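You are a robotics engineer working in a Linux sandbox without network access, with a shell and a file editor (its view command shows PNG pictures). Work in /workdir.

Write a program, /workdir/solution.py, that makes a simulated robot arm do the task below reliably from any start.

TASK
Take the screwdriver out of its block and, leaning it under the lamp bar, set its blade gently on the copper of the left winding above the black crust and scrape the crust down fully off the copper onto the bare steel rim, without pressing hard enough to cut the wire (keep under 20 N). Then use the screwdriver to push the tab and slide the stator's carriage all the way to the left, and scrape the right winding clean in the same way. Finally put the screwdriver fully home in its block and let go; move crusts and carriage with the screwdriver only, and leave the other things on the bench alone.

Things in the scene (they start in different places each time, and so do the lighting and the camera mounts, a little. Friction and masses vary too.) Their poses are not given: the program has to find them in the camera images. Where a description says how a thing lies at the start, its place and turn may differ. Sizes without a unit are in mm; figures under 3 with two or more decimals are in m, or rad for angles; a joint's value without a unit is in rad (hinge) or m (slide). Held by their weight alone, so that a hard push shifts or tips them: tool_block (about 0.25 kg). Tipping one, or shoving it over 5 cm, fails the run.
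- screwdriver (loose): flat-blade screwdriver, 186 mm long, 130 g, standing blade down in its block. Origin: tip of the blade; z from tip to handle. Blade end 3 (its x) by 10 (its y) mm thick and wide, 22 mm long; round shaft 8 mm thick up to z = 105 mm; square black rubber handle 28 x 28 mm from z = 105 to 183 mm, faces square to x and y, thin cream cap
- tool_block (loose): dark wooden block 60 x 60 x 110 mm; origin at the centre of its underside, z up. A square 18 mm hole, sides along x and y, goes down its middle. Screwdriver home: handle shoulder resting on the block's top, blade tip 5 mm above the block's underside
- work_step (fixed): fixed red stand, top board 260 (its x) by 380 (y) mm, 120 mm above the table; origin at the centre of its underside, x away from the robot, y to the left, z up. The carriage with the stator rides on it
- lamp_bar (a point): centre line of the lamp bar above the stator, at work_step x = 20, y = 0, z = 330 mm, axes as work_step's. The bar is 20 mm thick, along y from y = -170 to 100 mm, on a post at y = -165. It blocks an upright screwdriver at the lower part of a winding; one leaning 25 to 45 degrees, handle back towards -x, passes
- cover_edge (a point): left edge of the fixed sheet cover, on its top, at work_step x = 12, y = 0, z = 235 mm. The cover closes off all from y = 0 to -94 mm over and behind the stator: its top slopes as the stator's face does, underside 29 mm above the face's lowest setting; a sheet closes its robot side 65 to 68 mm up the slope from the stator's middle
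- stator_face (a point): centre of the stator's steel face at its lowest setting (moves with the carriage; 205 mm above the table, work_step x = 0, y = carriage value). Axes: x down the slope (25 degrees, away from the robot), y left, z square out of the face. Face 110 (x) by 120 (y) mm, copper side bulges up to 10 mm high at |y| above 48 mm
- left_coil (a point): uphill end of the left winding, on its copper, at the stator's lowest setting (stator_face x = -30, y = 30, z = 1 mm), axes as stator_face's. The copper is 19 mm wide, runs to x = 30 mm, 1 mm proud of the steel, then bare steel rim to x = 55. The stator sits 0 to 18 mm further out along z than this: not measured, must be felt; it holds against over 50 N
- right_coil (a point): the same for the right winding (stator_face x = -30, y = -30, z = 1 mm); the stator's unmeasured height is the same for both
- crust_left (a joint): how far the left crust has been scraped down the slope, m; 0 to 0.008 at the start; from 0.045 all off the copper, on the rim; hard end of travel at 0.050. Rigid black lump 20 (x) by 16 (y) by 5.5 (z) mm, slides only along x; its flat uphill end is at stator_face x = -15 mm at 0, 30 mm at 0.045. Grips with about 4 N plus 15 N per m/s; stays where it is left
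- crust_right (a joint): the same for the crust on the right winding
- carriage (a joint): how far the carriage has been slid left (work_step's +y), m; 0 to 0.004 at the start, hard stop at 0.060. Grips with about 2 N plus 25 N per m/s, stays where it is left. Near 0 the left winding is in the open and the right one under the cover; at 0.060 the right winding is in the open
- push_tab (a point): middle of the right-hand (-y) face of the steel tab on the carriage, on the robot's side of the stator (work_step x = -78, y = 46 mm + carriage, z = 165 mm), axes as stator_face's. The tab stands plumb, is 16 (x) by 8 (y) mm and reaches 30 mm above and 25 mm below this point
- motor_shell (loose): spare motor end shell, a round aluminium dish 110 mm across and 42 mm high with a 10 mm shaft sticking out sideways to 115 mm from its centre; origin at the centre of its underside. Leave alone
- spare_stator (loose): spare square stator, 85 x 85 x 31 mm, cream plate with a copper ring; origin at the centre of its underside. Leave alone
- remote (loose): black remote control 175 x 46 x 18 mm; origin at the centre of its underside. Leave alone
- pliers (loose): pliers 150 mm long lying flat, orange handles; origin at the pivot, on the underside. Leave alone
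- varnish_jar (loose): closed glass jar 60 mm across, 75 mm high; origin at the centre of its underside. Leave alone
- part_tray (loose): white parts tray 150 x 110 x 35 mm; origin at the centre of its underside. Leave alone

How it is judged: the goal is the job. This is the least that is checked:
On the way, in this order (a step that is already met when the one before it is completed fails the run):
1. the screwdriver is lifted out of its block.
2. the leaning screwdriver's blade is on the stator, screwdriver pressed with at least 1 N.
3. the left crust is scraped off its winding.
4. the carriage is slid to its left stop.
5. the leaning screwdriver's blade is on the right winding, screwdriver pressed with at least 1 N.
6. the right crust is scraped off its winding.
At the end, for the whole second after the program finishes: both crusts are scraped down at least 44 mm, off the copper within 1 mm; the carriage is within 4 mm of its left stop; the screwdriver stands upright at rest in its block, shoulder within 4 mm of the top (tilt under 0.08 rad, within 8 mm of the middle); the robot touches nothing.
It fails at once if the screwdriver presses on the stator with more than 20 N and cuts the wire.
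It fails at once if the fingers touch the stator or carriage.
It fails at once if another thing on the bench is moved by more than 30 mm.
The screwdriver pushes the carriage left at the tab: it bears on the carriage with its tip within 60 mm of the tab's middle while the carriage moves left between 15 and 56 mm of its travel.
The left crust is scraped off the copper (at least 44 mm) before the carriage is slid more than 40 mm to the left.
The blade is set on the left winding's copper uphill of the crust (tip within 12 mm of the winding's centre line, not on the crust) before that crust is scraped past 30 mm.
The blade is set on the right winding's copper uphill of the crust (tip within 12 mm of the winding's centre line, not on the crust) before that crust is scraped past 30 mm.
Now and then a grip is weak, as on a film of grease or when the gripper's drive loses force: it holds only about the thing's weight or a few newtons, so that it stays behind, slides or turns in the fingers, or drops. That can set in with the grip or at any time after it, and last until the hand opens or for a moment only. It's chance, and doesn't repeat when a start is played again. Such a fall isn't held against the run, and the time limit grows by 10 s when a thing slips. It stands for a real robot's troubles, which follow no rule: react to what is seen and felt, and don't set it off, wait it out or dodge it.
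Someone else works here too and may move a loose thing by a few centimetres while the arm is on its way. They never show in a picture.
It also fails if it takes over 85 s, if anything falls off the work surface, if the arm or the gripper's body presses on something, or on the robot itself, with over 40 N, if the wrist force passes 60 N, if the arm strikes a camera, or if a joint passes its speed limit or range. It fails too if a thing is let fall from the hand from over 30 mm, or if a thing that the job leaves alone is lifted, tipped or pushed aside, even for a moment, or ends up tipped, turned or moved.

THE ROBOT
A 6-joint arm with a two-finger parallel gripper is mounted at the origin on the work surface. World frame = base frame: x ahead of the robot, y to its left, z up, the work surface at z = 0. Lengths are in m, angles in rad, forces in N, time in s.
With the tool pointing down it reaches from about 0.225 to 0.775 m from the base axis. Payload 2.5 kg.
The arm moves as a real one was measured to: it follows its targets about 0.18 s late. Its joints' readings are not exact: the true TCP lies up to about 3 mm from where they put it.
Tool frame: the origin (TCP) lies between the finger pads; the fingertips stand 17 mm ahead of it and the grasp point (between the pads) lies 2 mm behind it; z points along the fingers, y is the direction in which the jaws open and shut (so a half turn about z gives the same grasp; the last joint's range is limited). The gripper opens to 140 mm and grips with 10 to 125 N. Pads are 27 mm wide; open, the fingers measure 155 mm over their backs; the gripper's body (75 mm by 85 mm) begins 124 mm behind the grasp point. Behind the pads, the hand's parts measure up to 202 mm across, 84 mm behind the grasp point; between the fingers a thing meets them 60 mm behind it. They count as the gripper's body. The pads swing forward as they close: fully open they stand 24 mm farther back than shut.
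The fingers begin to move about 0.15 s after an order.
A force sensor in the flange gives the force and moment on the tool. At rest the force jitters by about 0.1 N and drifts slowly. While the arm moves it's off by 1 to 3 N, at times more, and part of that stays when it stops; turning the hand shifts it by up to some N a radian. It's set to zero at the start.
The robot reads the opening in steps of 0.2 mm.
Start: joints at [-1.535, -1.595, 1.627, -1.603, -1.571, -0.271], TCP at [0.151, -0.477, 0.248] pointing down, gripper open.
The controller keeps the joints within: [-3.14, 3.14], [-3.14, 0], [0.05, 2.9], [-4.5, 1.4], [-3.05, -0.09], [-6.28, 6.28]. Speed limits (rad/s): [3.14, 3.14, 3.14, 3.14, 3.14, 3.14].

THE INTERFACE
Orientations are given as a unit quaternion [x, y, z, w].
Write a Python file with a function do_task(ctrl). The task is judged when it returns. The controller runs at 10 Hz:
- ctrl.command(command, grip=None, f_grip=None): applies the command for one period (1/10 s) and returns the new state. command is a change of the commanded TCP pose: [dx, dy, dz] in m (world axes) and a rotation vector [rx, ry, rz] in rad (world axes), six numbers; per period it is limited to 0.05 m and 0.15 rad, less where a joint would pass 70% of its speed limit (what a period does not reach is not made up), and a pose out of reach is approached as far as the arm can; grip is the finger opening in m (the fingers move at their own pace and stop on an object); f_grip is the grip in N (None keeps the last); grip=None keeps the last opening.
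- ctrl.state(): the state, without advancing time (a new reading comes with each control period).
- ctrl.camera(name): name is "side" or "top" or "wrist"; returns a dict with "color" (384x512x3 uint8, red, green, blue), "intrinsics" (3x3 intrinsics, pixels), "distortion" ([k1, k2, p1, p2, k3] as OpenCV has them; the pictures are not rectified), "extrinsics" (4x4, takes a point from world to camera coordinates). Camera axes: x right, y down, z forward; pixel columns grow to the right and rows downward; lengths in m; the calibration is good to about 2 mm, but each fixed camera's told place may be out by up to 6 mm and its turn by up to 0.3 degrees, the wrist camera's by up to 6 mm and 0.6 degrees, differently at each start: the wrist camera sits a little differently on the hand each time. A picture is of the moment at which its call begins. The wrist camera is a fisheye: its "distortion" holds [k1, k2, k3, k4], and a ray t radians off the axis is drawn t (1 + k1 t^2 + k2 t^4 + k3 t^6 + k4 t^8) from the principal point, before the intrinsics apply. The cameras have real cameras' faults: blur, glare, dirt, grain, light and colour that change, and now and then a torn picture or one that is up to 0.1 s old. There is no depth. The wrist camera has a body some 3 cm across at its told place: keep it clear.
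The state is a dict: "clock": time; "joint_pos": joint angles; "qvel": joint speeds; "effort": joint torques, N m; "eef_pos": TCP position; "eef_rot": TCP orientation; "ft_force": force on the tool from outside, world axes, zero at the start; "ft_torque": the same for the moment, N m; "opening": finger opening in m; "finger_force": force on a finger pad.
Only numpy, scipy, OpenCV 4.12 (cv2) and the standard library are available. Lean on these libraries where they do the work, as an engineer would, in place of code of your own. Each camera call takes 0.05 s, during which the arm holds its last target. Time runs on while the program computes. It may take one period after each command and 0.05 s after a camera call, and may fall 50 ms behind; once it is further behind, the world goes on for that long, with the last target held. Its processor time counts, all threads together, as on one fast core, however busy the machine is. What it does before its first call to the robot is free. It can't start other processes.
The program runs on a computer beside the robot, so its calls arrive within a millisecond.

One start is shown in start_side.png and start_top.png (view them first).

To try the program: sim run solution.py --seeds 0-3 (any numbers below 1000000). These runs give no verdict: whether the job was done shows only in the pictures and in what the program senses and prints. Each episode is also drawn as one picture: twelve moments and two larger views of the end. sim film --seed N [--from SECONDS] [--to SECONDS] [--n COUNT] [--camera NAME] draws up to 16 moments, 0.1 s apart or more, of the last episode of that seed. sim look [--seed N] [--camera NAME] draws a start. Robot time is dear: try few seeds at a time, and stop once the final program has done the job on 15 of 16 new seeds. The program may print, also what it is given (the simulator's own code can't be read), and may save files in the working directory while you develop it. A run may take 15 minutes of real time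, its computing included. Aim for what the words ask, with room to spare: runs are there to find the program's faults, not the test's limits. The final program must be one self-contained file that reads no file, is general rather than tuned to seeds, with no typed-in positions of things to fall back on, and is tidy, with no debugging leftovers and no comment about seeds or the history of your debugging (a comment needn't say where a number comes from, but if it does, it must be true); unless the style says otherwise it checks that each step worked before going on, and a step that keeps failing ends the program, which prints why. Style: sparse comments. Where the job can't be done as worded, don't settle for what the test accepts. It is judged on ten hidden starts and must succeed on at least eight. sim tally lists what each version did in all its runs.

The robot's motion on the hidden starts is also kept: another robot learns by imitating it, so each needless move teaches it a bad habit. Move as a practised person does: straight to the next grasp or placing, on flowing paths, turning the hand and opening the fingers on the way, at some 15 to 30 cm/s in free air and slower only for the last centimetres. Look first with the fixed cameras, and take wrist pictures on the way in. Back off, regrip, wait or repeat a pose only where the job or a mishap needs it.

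View /workdir/start_side.png

View /workdir/start_top.png

```bash
cd /workdir; ls -la; sim --help; sim run --help; sim look --help; sim film --help; nproc; python3 -V
```

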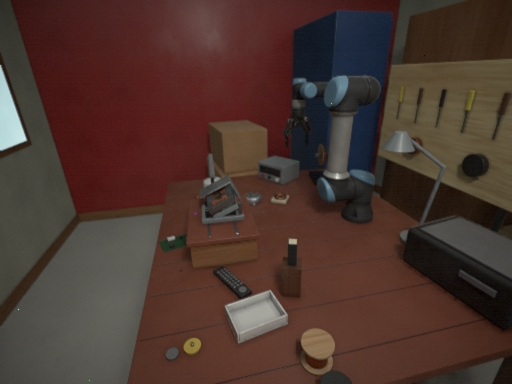

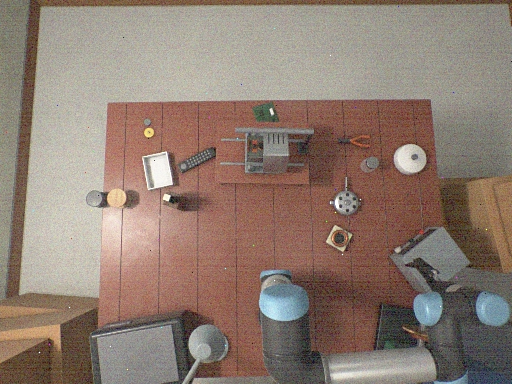

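```text
total 648
drwxr-xr-x  3 agent agent   4096 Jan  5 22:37 .
drwxr-xr-x 23 root  root    4096 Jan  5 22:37 ..
drwxr-xr-x  2 agent agent   4096 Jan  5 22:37 pics
-rw-r--r--  1 agent agent 228009 Jan  1  1970 start_side.png
-rw-r--r--  1 agent agent 418462 Jan  1  1970 start_top.png
usage: sim [-h] {run,look,film,tally} ...

positional arguments:
  {run,look,film,tally}

options:
  -h, --help            show this help message and exit
usage: sim run [-h] [--seeds SEEDS] [--film] program

positional arguments:
  program

options:
  -h, --help     show this help message and exit
  --seeds SEEDS
  --film
usage: sim look [-h] [--seed SEED] [--camera CAMERA]

options:
  -h, --help       show this help message and exit
  --seed SEED
  --camera CAMERA
usage: sim film [-h] [--seed SEED] [--from START] [--to STOP] [--n N]
                [--camera CAMERA]

options:
  -h, --help       show this help message and exit
  --seed SEED
  --from START
  --to STOP
  --n N
  --camera CAMERA
4
Python 3.13.15
```

```bash
cd /workdir; mkdir -p d; cat > probe.py <<'E'
import numpy as np, pickle, time, os
def do_task(ctrl):
    s=ctrl.state()
    out={'s':s}
    for n in ('side','top','wrist'):
        out[n]=[ctrl.camera(n) for _ in range(3)]
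    np.set_printoptions(precision=4,suppress=True)
    print(s)
    for n in ('side','top','wrist'):
        c=out[n][0]; print(n,c['intrinsics'],c['distortion'],np.linalg.inv(c['extrinsics']))
    k=len([f for f in os.listdir('d') if f.startswith('p_')])
    fn='d/p_%d.pkl'%int(abs(out['top'][0]['extrinsics'][0][3])*1e7)
    print(fn)
    pickle.dump(out,open(fn,'wb'))
E
time sim run probe.py --seeds 0-3; ls d pics
```

```text
seed 0: ran (1.75 s)
  peaks (forces smoothed over 0.04 s; joint_speed as a share of its limit): {'wrist_N': 0.02, 'joint_speed': 0.0}
  printed:
    {'clock': 0.0, 'joint_pos': array([-1.5353, -1.5945,  1.6272, -1.6035, -1.5708, -0.2713]), 'qvel': array([ 0.0006, -0.0003, -0.001 , -0.0007, -0.0011, -0.    ]), 'effort': array([  0.0069, -22.6751, -23.7155,  -2.6525,   0.0024,   0.0033]), 'eef_pos': array([ 0.151 , -0.4767,  0.2482]), 'eef_rot': array([ 0.8069, -0.5907, -0.    , -0.    ]), 'ft_force': array([0., 0., 0.]), 'ft_torque': array([-0.0001, -0.0012,  0.0007]), 'finger_force': 0.0, 'opening': 0.14007}
    side [[278.496   0.    262.588]
     [  0.    278.496 192.428]
     [  0.      0.      1.   ]] [0. 0. 0. 0. 0.] [[-0.975   0.0693 -0.2113  0.7497]
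     [ 0.2215  0.384  -0.8964  1.0814]
     [ 0.019  -0.9207 -0.3897  0.6453]
     [ 0.      0.      0.      1.    ]]
    top [[313.576   0.    259.348]
     [  0.    313.208 194.332]
     [  0.      0.      1.   ]] [-0.0529  0.0582  0.0001  0.0002 -0.0191] [[-0.0073 -0.9914  0.1308  0.3557]
     [-1.      0.007  -0.0028  0.0567]
     [ 0.0019 -0.1308 -0.9914  1.3323]
     [ 0.      0.      0.      1.    ]]
    wrist [[198.0064   0.     255.2248]
     [  0.     198.0544 189.7336]
     [  0.       0.       1.    ]] [-0.0224  0.0009 -0.0002 -0.0004] [[-0.9534 -0.2958 -0.0589  0.1708]
     [-0.3016  0.9346  0.1885 -0.54  ]
     [-0.0007  0.1975 -0.9803  0.4551]
     [ 0.      0.      0.      1.    ]]
    d/p_567348.pkl
seed 1: ran (1.75 s)
  peaks (forces smoothed over 0.04 s; joint_speed as a share of its limit): {'wrist_N': 0.02, 'joint_speed': 0.0}
  printed:
    {'clock': 0.0, 'joint_pos': array([-1.5353, -1.5945,  1.6272, -1.6035, -1.5708, -0.2713]), 'qvel': array([-0.0002,  0.0002, -0.0009, -0.0003,  0.0011,  0.001 ]), 'effort': array([  0.0088, -22.6864, -23.7112,  -2.6512,   0.0119,   0.0079]), 'eef_pos': array([ 0.151 , -0.4767,  0.2482]), 'eef_rot': array([ 0.8068, -0.5908, -0.    ,  0.    ]), 'ft_force': array([0., 0., 0.]), 'ft_torque': array([0.0144, 0.0096, 0.0054]), 'finger_force': 0.0, 'opening': 0.14007}
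    side [[278.496   0.    262.588]
     [  0.    278.496 192.428]
     [  0.      0.      1.   ]] [0. 0. 0. 0. 0.] [[-0.97    0.1151 -0.214   0.7493]
     [ 0.2421  0.3819 -0.8919  1.0957]
     [-0.0209 -0.917  -0.3983  0.6597]
     [ 0.      0.      0.      1.    ]]
    top [[313.576   0.    259.348]
     [  0.    313.208 194.332]
     [  0.      0.      1.   ]] [-0.0529  0.0582  0.0001  0.0002 -0.0191] [[-0.02   -0.99    0.1398  0.3382]
     [-0.9998  0.0203  0.0007  0.0672]
     [-0.0036 -0.1397 -0.9902  1.3533]
     [ 0.      0.      0.      1.    ]]
    wrist [[198.0064   0.     255.2248]
     [  0.     198.0544 189.7336]
     [  0.       0.       1.    ]] [-0.0224  0.0009 -0.0002 -0.0004] [[-0.9534 -0.2958 -0.0589  0.1708]
     [-0.3016  0.9346  0.1885 -0.54  ]
     [-0.0007  0.1975 -0.9803  0.4551]
     [ 0.      0.      0.      1.    ]]
    d/p_788172.pkl
seed 2: ran (1.75 s)
  peaks (forces smoothed over 0.04 s; joint_speed as a share of its limit): {'wrist_N': 0.02, 'joint_speed': 0.0}
  printed:
    {'clock': 0.0, 'joint_pos': array([-1.5353, -1.5945,  1.6272, -1.6035, -1.5708, -0.2713]), 'qvel': array([-0.0003, -0.0005,  0.0008,  0.0002,  0.0006, -0.0009]), 'effort': array([  0.0069, -22.694 , -23.7158,  -2.6526,   0.0031,  -0.0063]), 'eef_pos': array([ 0.151 , -0.4767,  0.2482]), 'eef_rot': array([ 0.8068, -0.5908, -0.    , -0.    ]), 'ft_force': array([0., 0., 0.]), 'ft_torque': array([-0.0002,  0.0021,  0.0016]), 'finger_force': 0.0, 'opening': 0.14007}
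    side [[278.496   0.    262.588]
     [  0.    278.496 192.428]
     [  0.      0.      1.   ]] [0. 0. 0. 0. 0.] [[-0.9782  0.0818 -0.1908  0.7456]
     [ 0.2076  0.4043 -0.8907  1.0996]
     [ 0.0043 -0.9109 -0.4125  0.6814]
     [ 0.      0.      0.      1.    ]]
    top [[313.576   0.    259.348]
     [  0.    313.208 194.332]
     [  0.      0.      1.   ]] [-0.0529  0.0582  0.0001  0.0002 -0.0191] [[ 0.0145 -0.9907  0.1352  0.3496]
     [-0.9995 -0.018  -0.0246  0.0842]
     [ 0.0268 -0.1348 -0.9905  1.3586]
     [ 0.      0.      0.      1.    ]]
    wrist [[198.0064   0.     255.2248]
     [  0.     198.0544 189.7336]
     [  0.       0.       1.    ]] [-0.0224  0.0009 -0.0002 -0.0004] [[-0.9534 -0.2958 -0.0589  0.1709]
     [-0.3016  0.9346  0.1885 -0.54  ]
     [-0.0007  0.1975 -0.9803  0.4551]
     [ 0.      0.      0.      1.    ]]
    d/p_426840.pkl
seed 3: ran (1.75 s)
  peaks (forces smoothed over 0.04 s; joint_speed as a share of its limit): {'wrist_N': 0.02, 'joint_speed': 0.0}
  printed:
    {'clock': 0.0, 'joint_pos': array([-1.5353, -1.5945,  1.6272, -1.6035, -1.5708, -0.2713]), 'qvel': array([-0.0005,  0.0006,  0.0002,  0.0004, -0.0004, -0.0006]), 'effort': array([ -0.0003, -22.7068, -23.7178,  -2.643 ,   0.0072,  -0.0013]), 'eef_pos': array([ 0.151 , -0.4767,  0.2482]), 'eef_rot': array([ 0.8068, -0.5908,  0.    , -0.    ]), 'ft_force': array([0., 0., 0.]), 'ft_torque': array([-0.0113,  0.0018,  0.0086]), 'finger_force': 0.0, 'opening': 0.14007}
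    side [[278.496   0.    262.588]
     [  0.    278.496 192.428]
     [  0.      0.      1.   ]] [0. 0. 0. 0. 0.] [[-0.9758  0.0741 -0.2059  0.7293]
     [ 0.2187  0.3603 -0.9068  1.1052]
     [ 0.007  -0.9299 -0.3677  0.646 ]
     [ 0.      0.      0.      1.    ]]
    top [[313.576   0.    259.348]
     [  0.    313.208 194.332]
     [  0.      0.      1.   ]] [-0.0529  0.0582  0.0001  0.0002 -0.0191] [[ 0.0233 -0.9942  0.105   0.3627]
     [-0.9997 -0.0224  0.0101  0.0674]
     [-0.0077 -0.1052 -0.9944  1.3595]
     [ 0.      0.      0.      1.    ]]
    wrist [[198.0064   0.     255.2248]
     [  0.     198.0544 189.7336]
     [  0.       0.       1.    ]] [-0.0224  0.0009 -0.0002 -0.0004] [[-0.9534 -0.2958 -0.0589  0.1708]
     [-0.3016  0.9346  0.1885 -0.54  ]
     [-0.0007  0.1975 -0.9803  0.4551]
     [ 0.      0.      0.      1.    ]]
    d/p_694113.pkl
4 run
d:
p_426840.pkl
p_567348.pkl
p_694113.pkl
p_788172.pkl

pics:

real	0m4.084s
user	0m0.016s
sys	0m0.004s
```

```bash
cd /workdir; mv d/p_567348.pkl d/s0.pkl; mv d/p_788172.pkl d/s1.pkl; mv d/p_426840.pkl d/s2.pkl; mv d/p_694113.pkl d/s3.pkl
cat > v1.py <<'E'
import pickle,cv2,numpy as np
T=[];S=[]
for i in range(4):
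    d=pickle.load(open(f'd/s{i}.pkl','rb'))
    t=np.mean([c['color'] for c in d['top']],0).astype(np.uint8)
    s=np.mean([c['color'] for c in d['side']],0).astype(np.uint8)
    T.append(cv2.resize(t[90:270,110:410],None,fx=3,fy=3,interpolation=cv2.INTER_CUBIC))
    S.append(cv2.resize(s[130:330,140:365],None,fx=4,fy=4,interpolation=cv2.INTER_CUBIC))
for n,X in (('t',T),('s',S)):
    cv2.imwrite(f'{n}.png',np.vstack([np.hstack(X[:2]),np.hstack(X[2:])])[...,::-1])
E
python3 v1.py; sim look --seed 0 --camera wrist; sim look --seed 5; ls pics
```

View /workdir/t.png

View /workdir/s.png

```text
picture: /workdir/pics/look_1.png
picture: /workdir/pics/look_2.png
look_1.png
look_2.png
```

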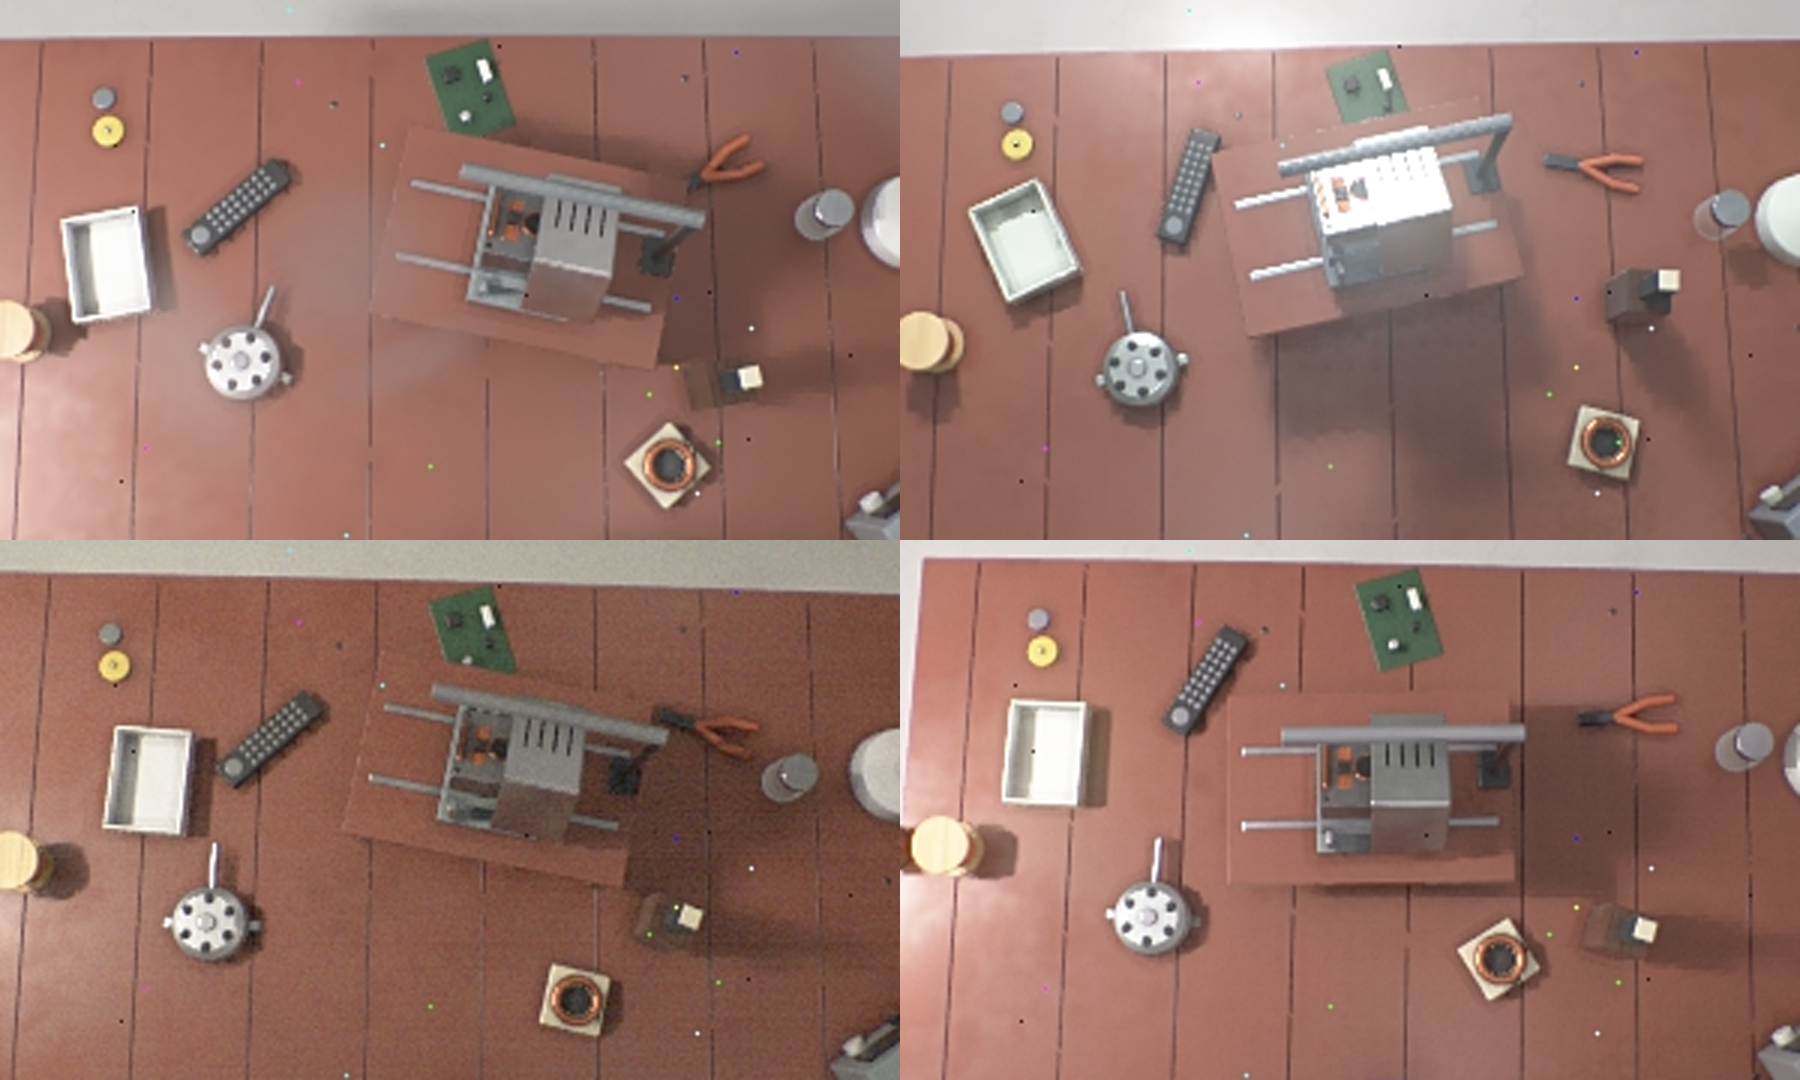

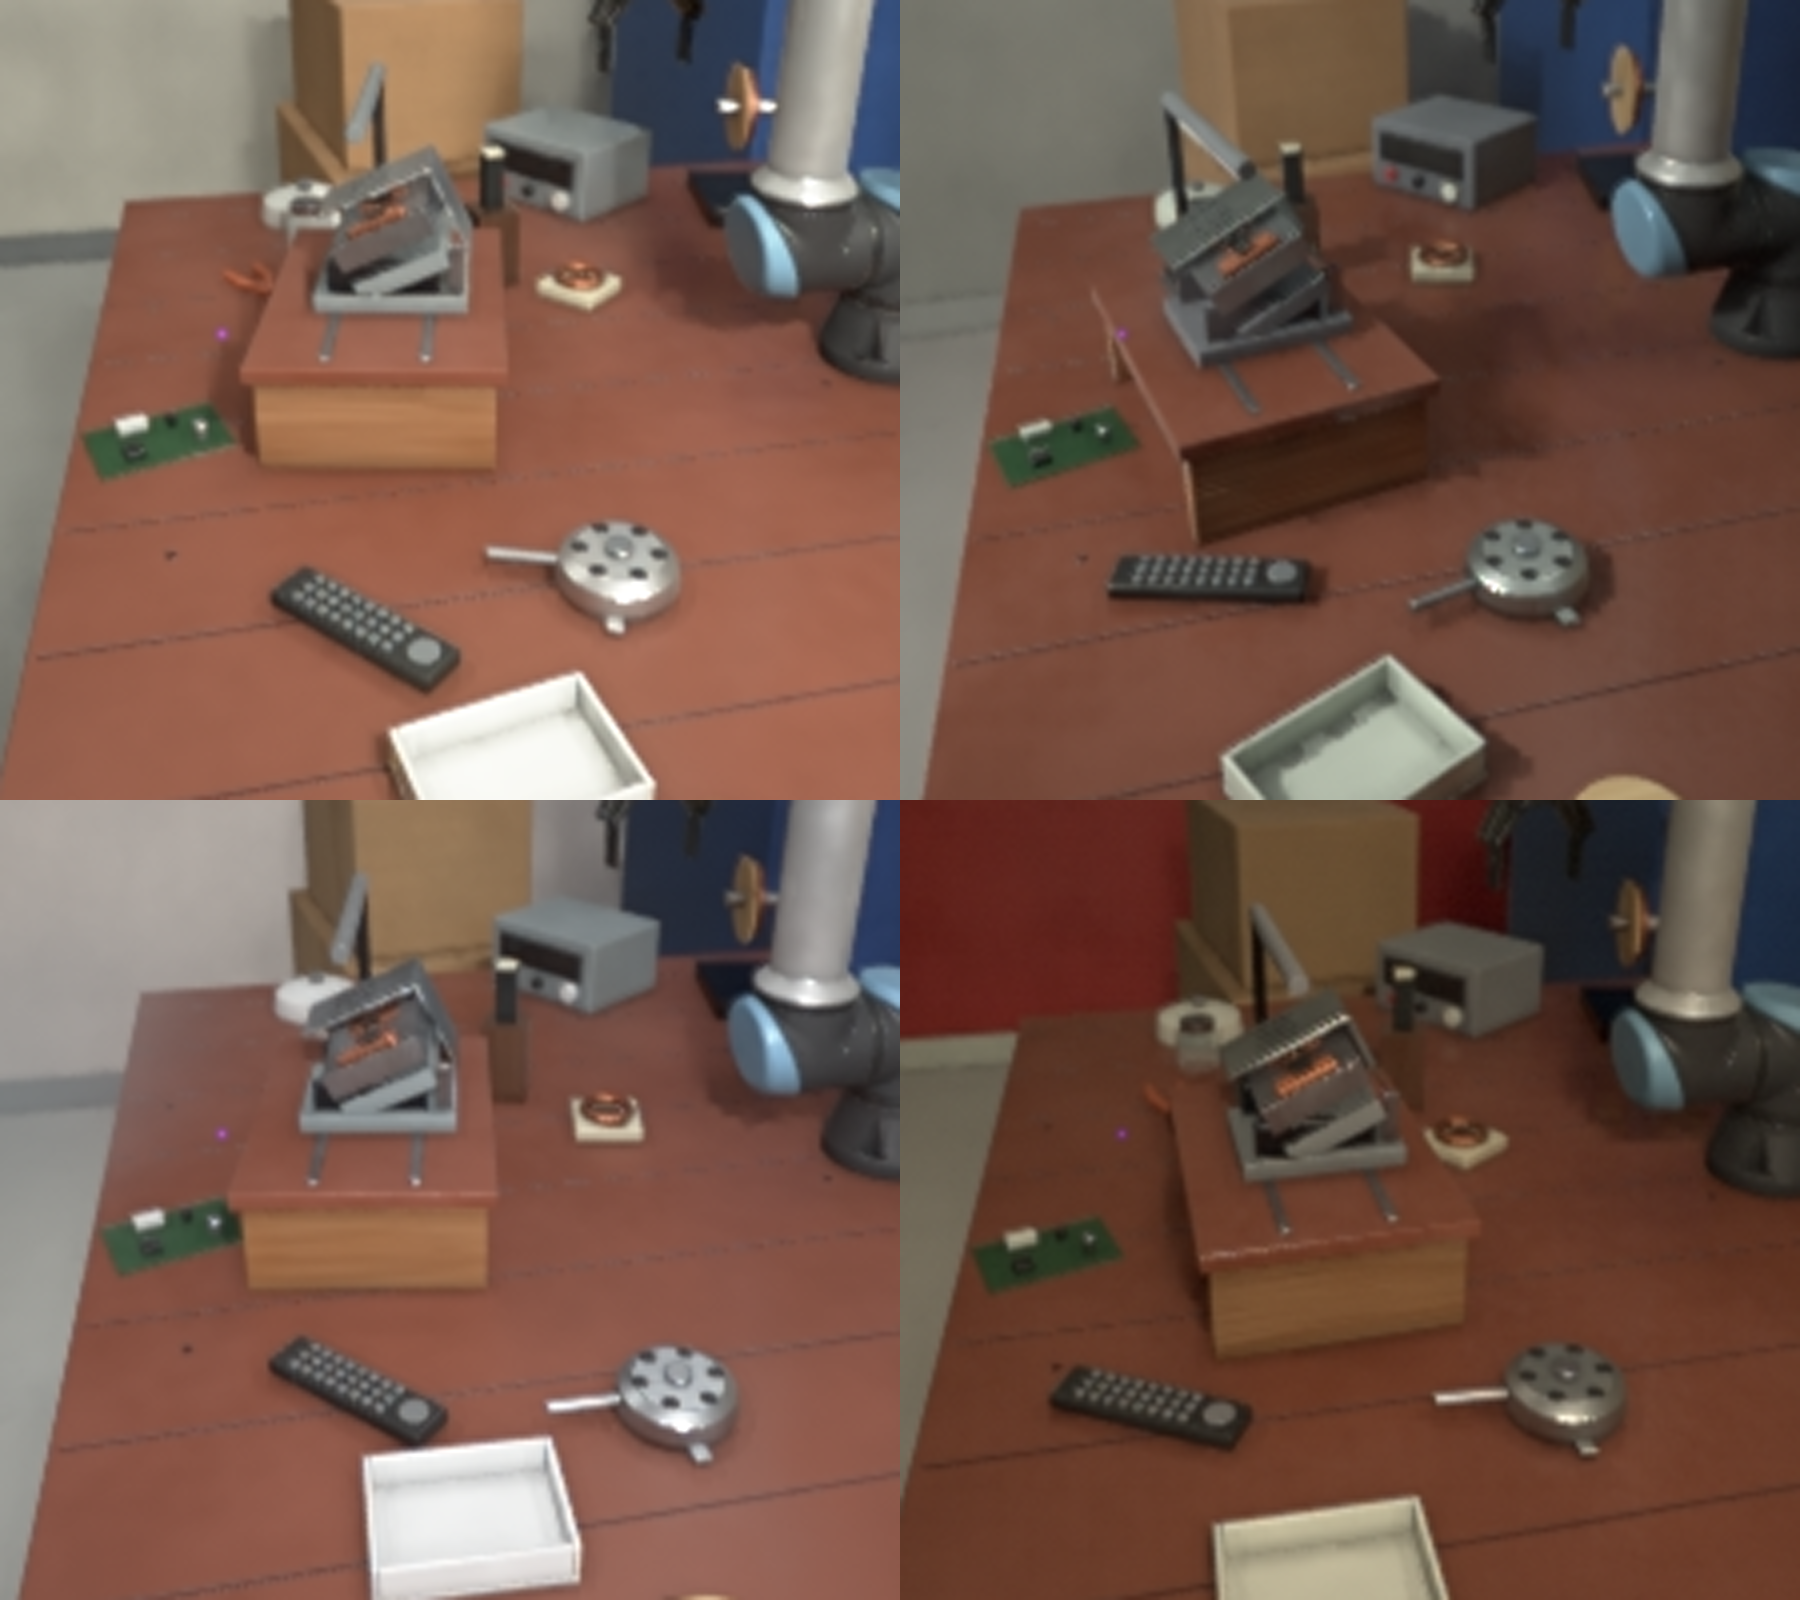

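View /workdir/pics/look_1.png

View /workdir/pics/look_2.png

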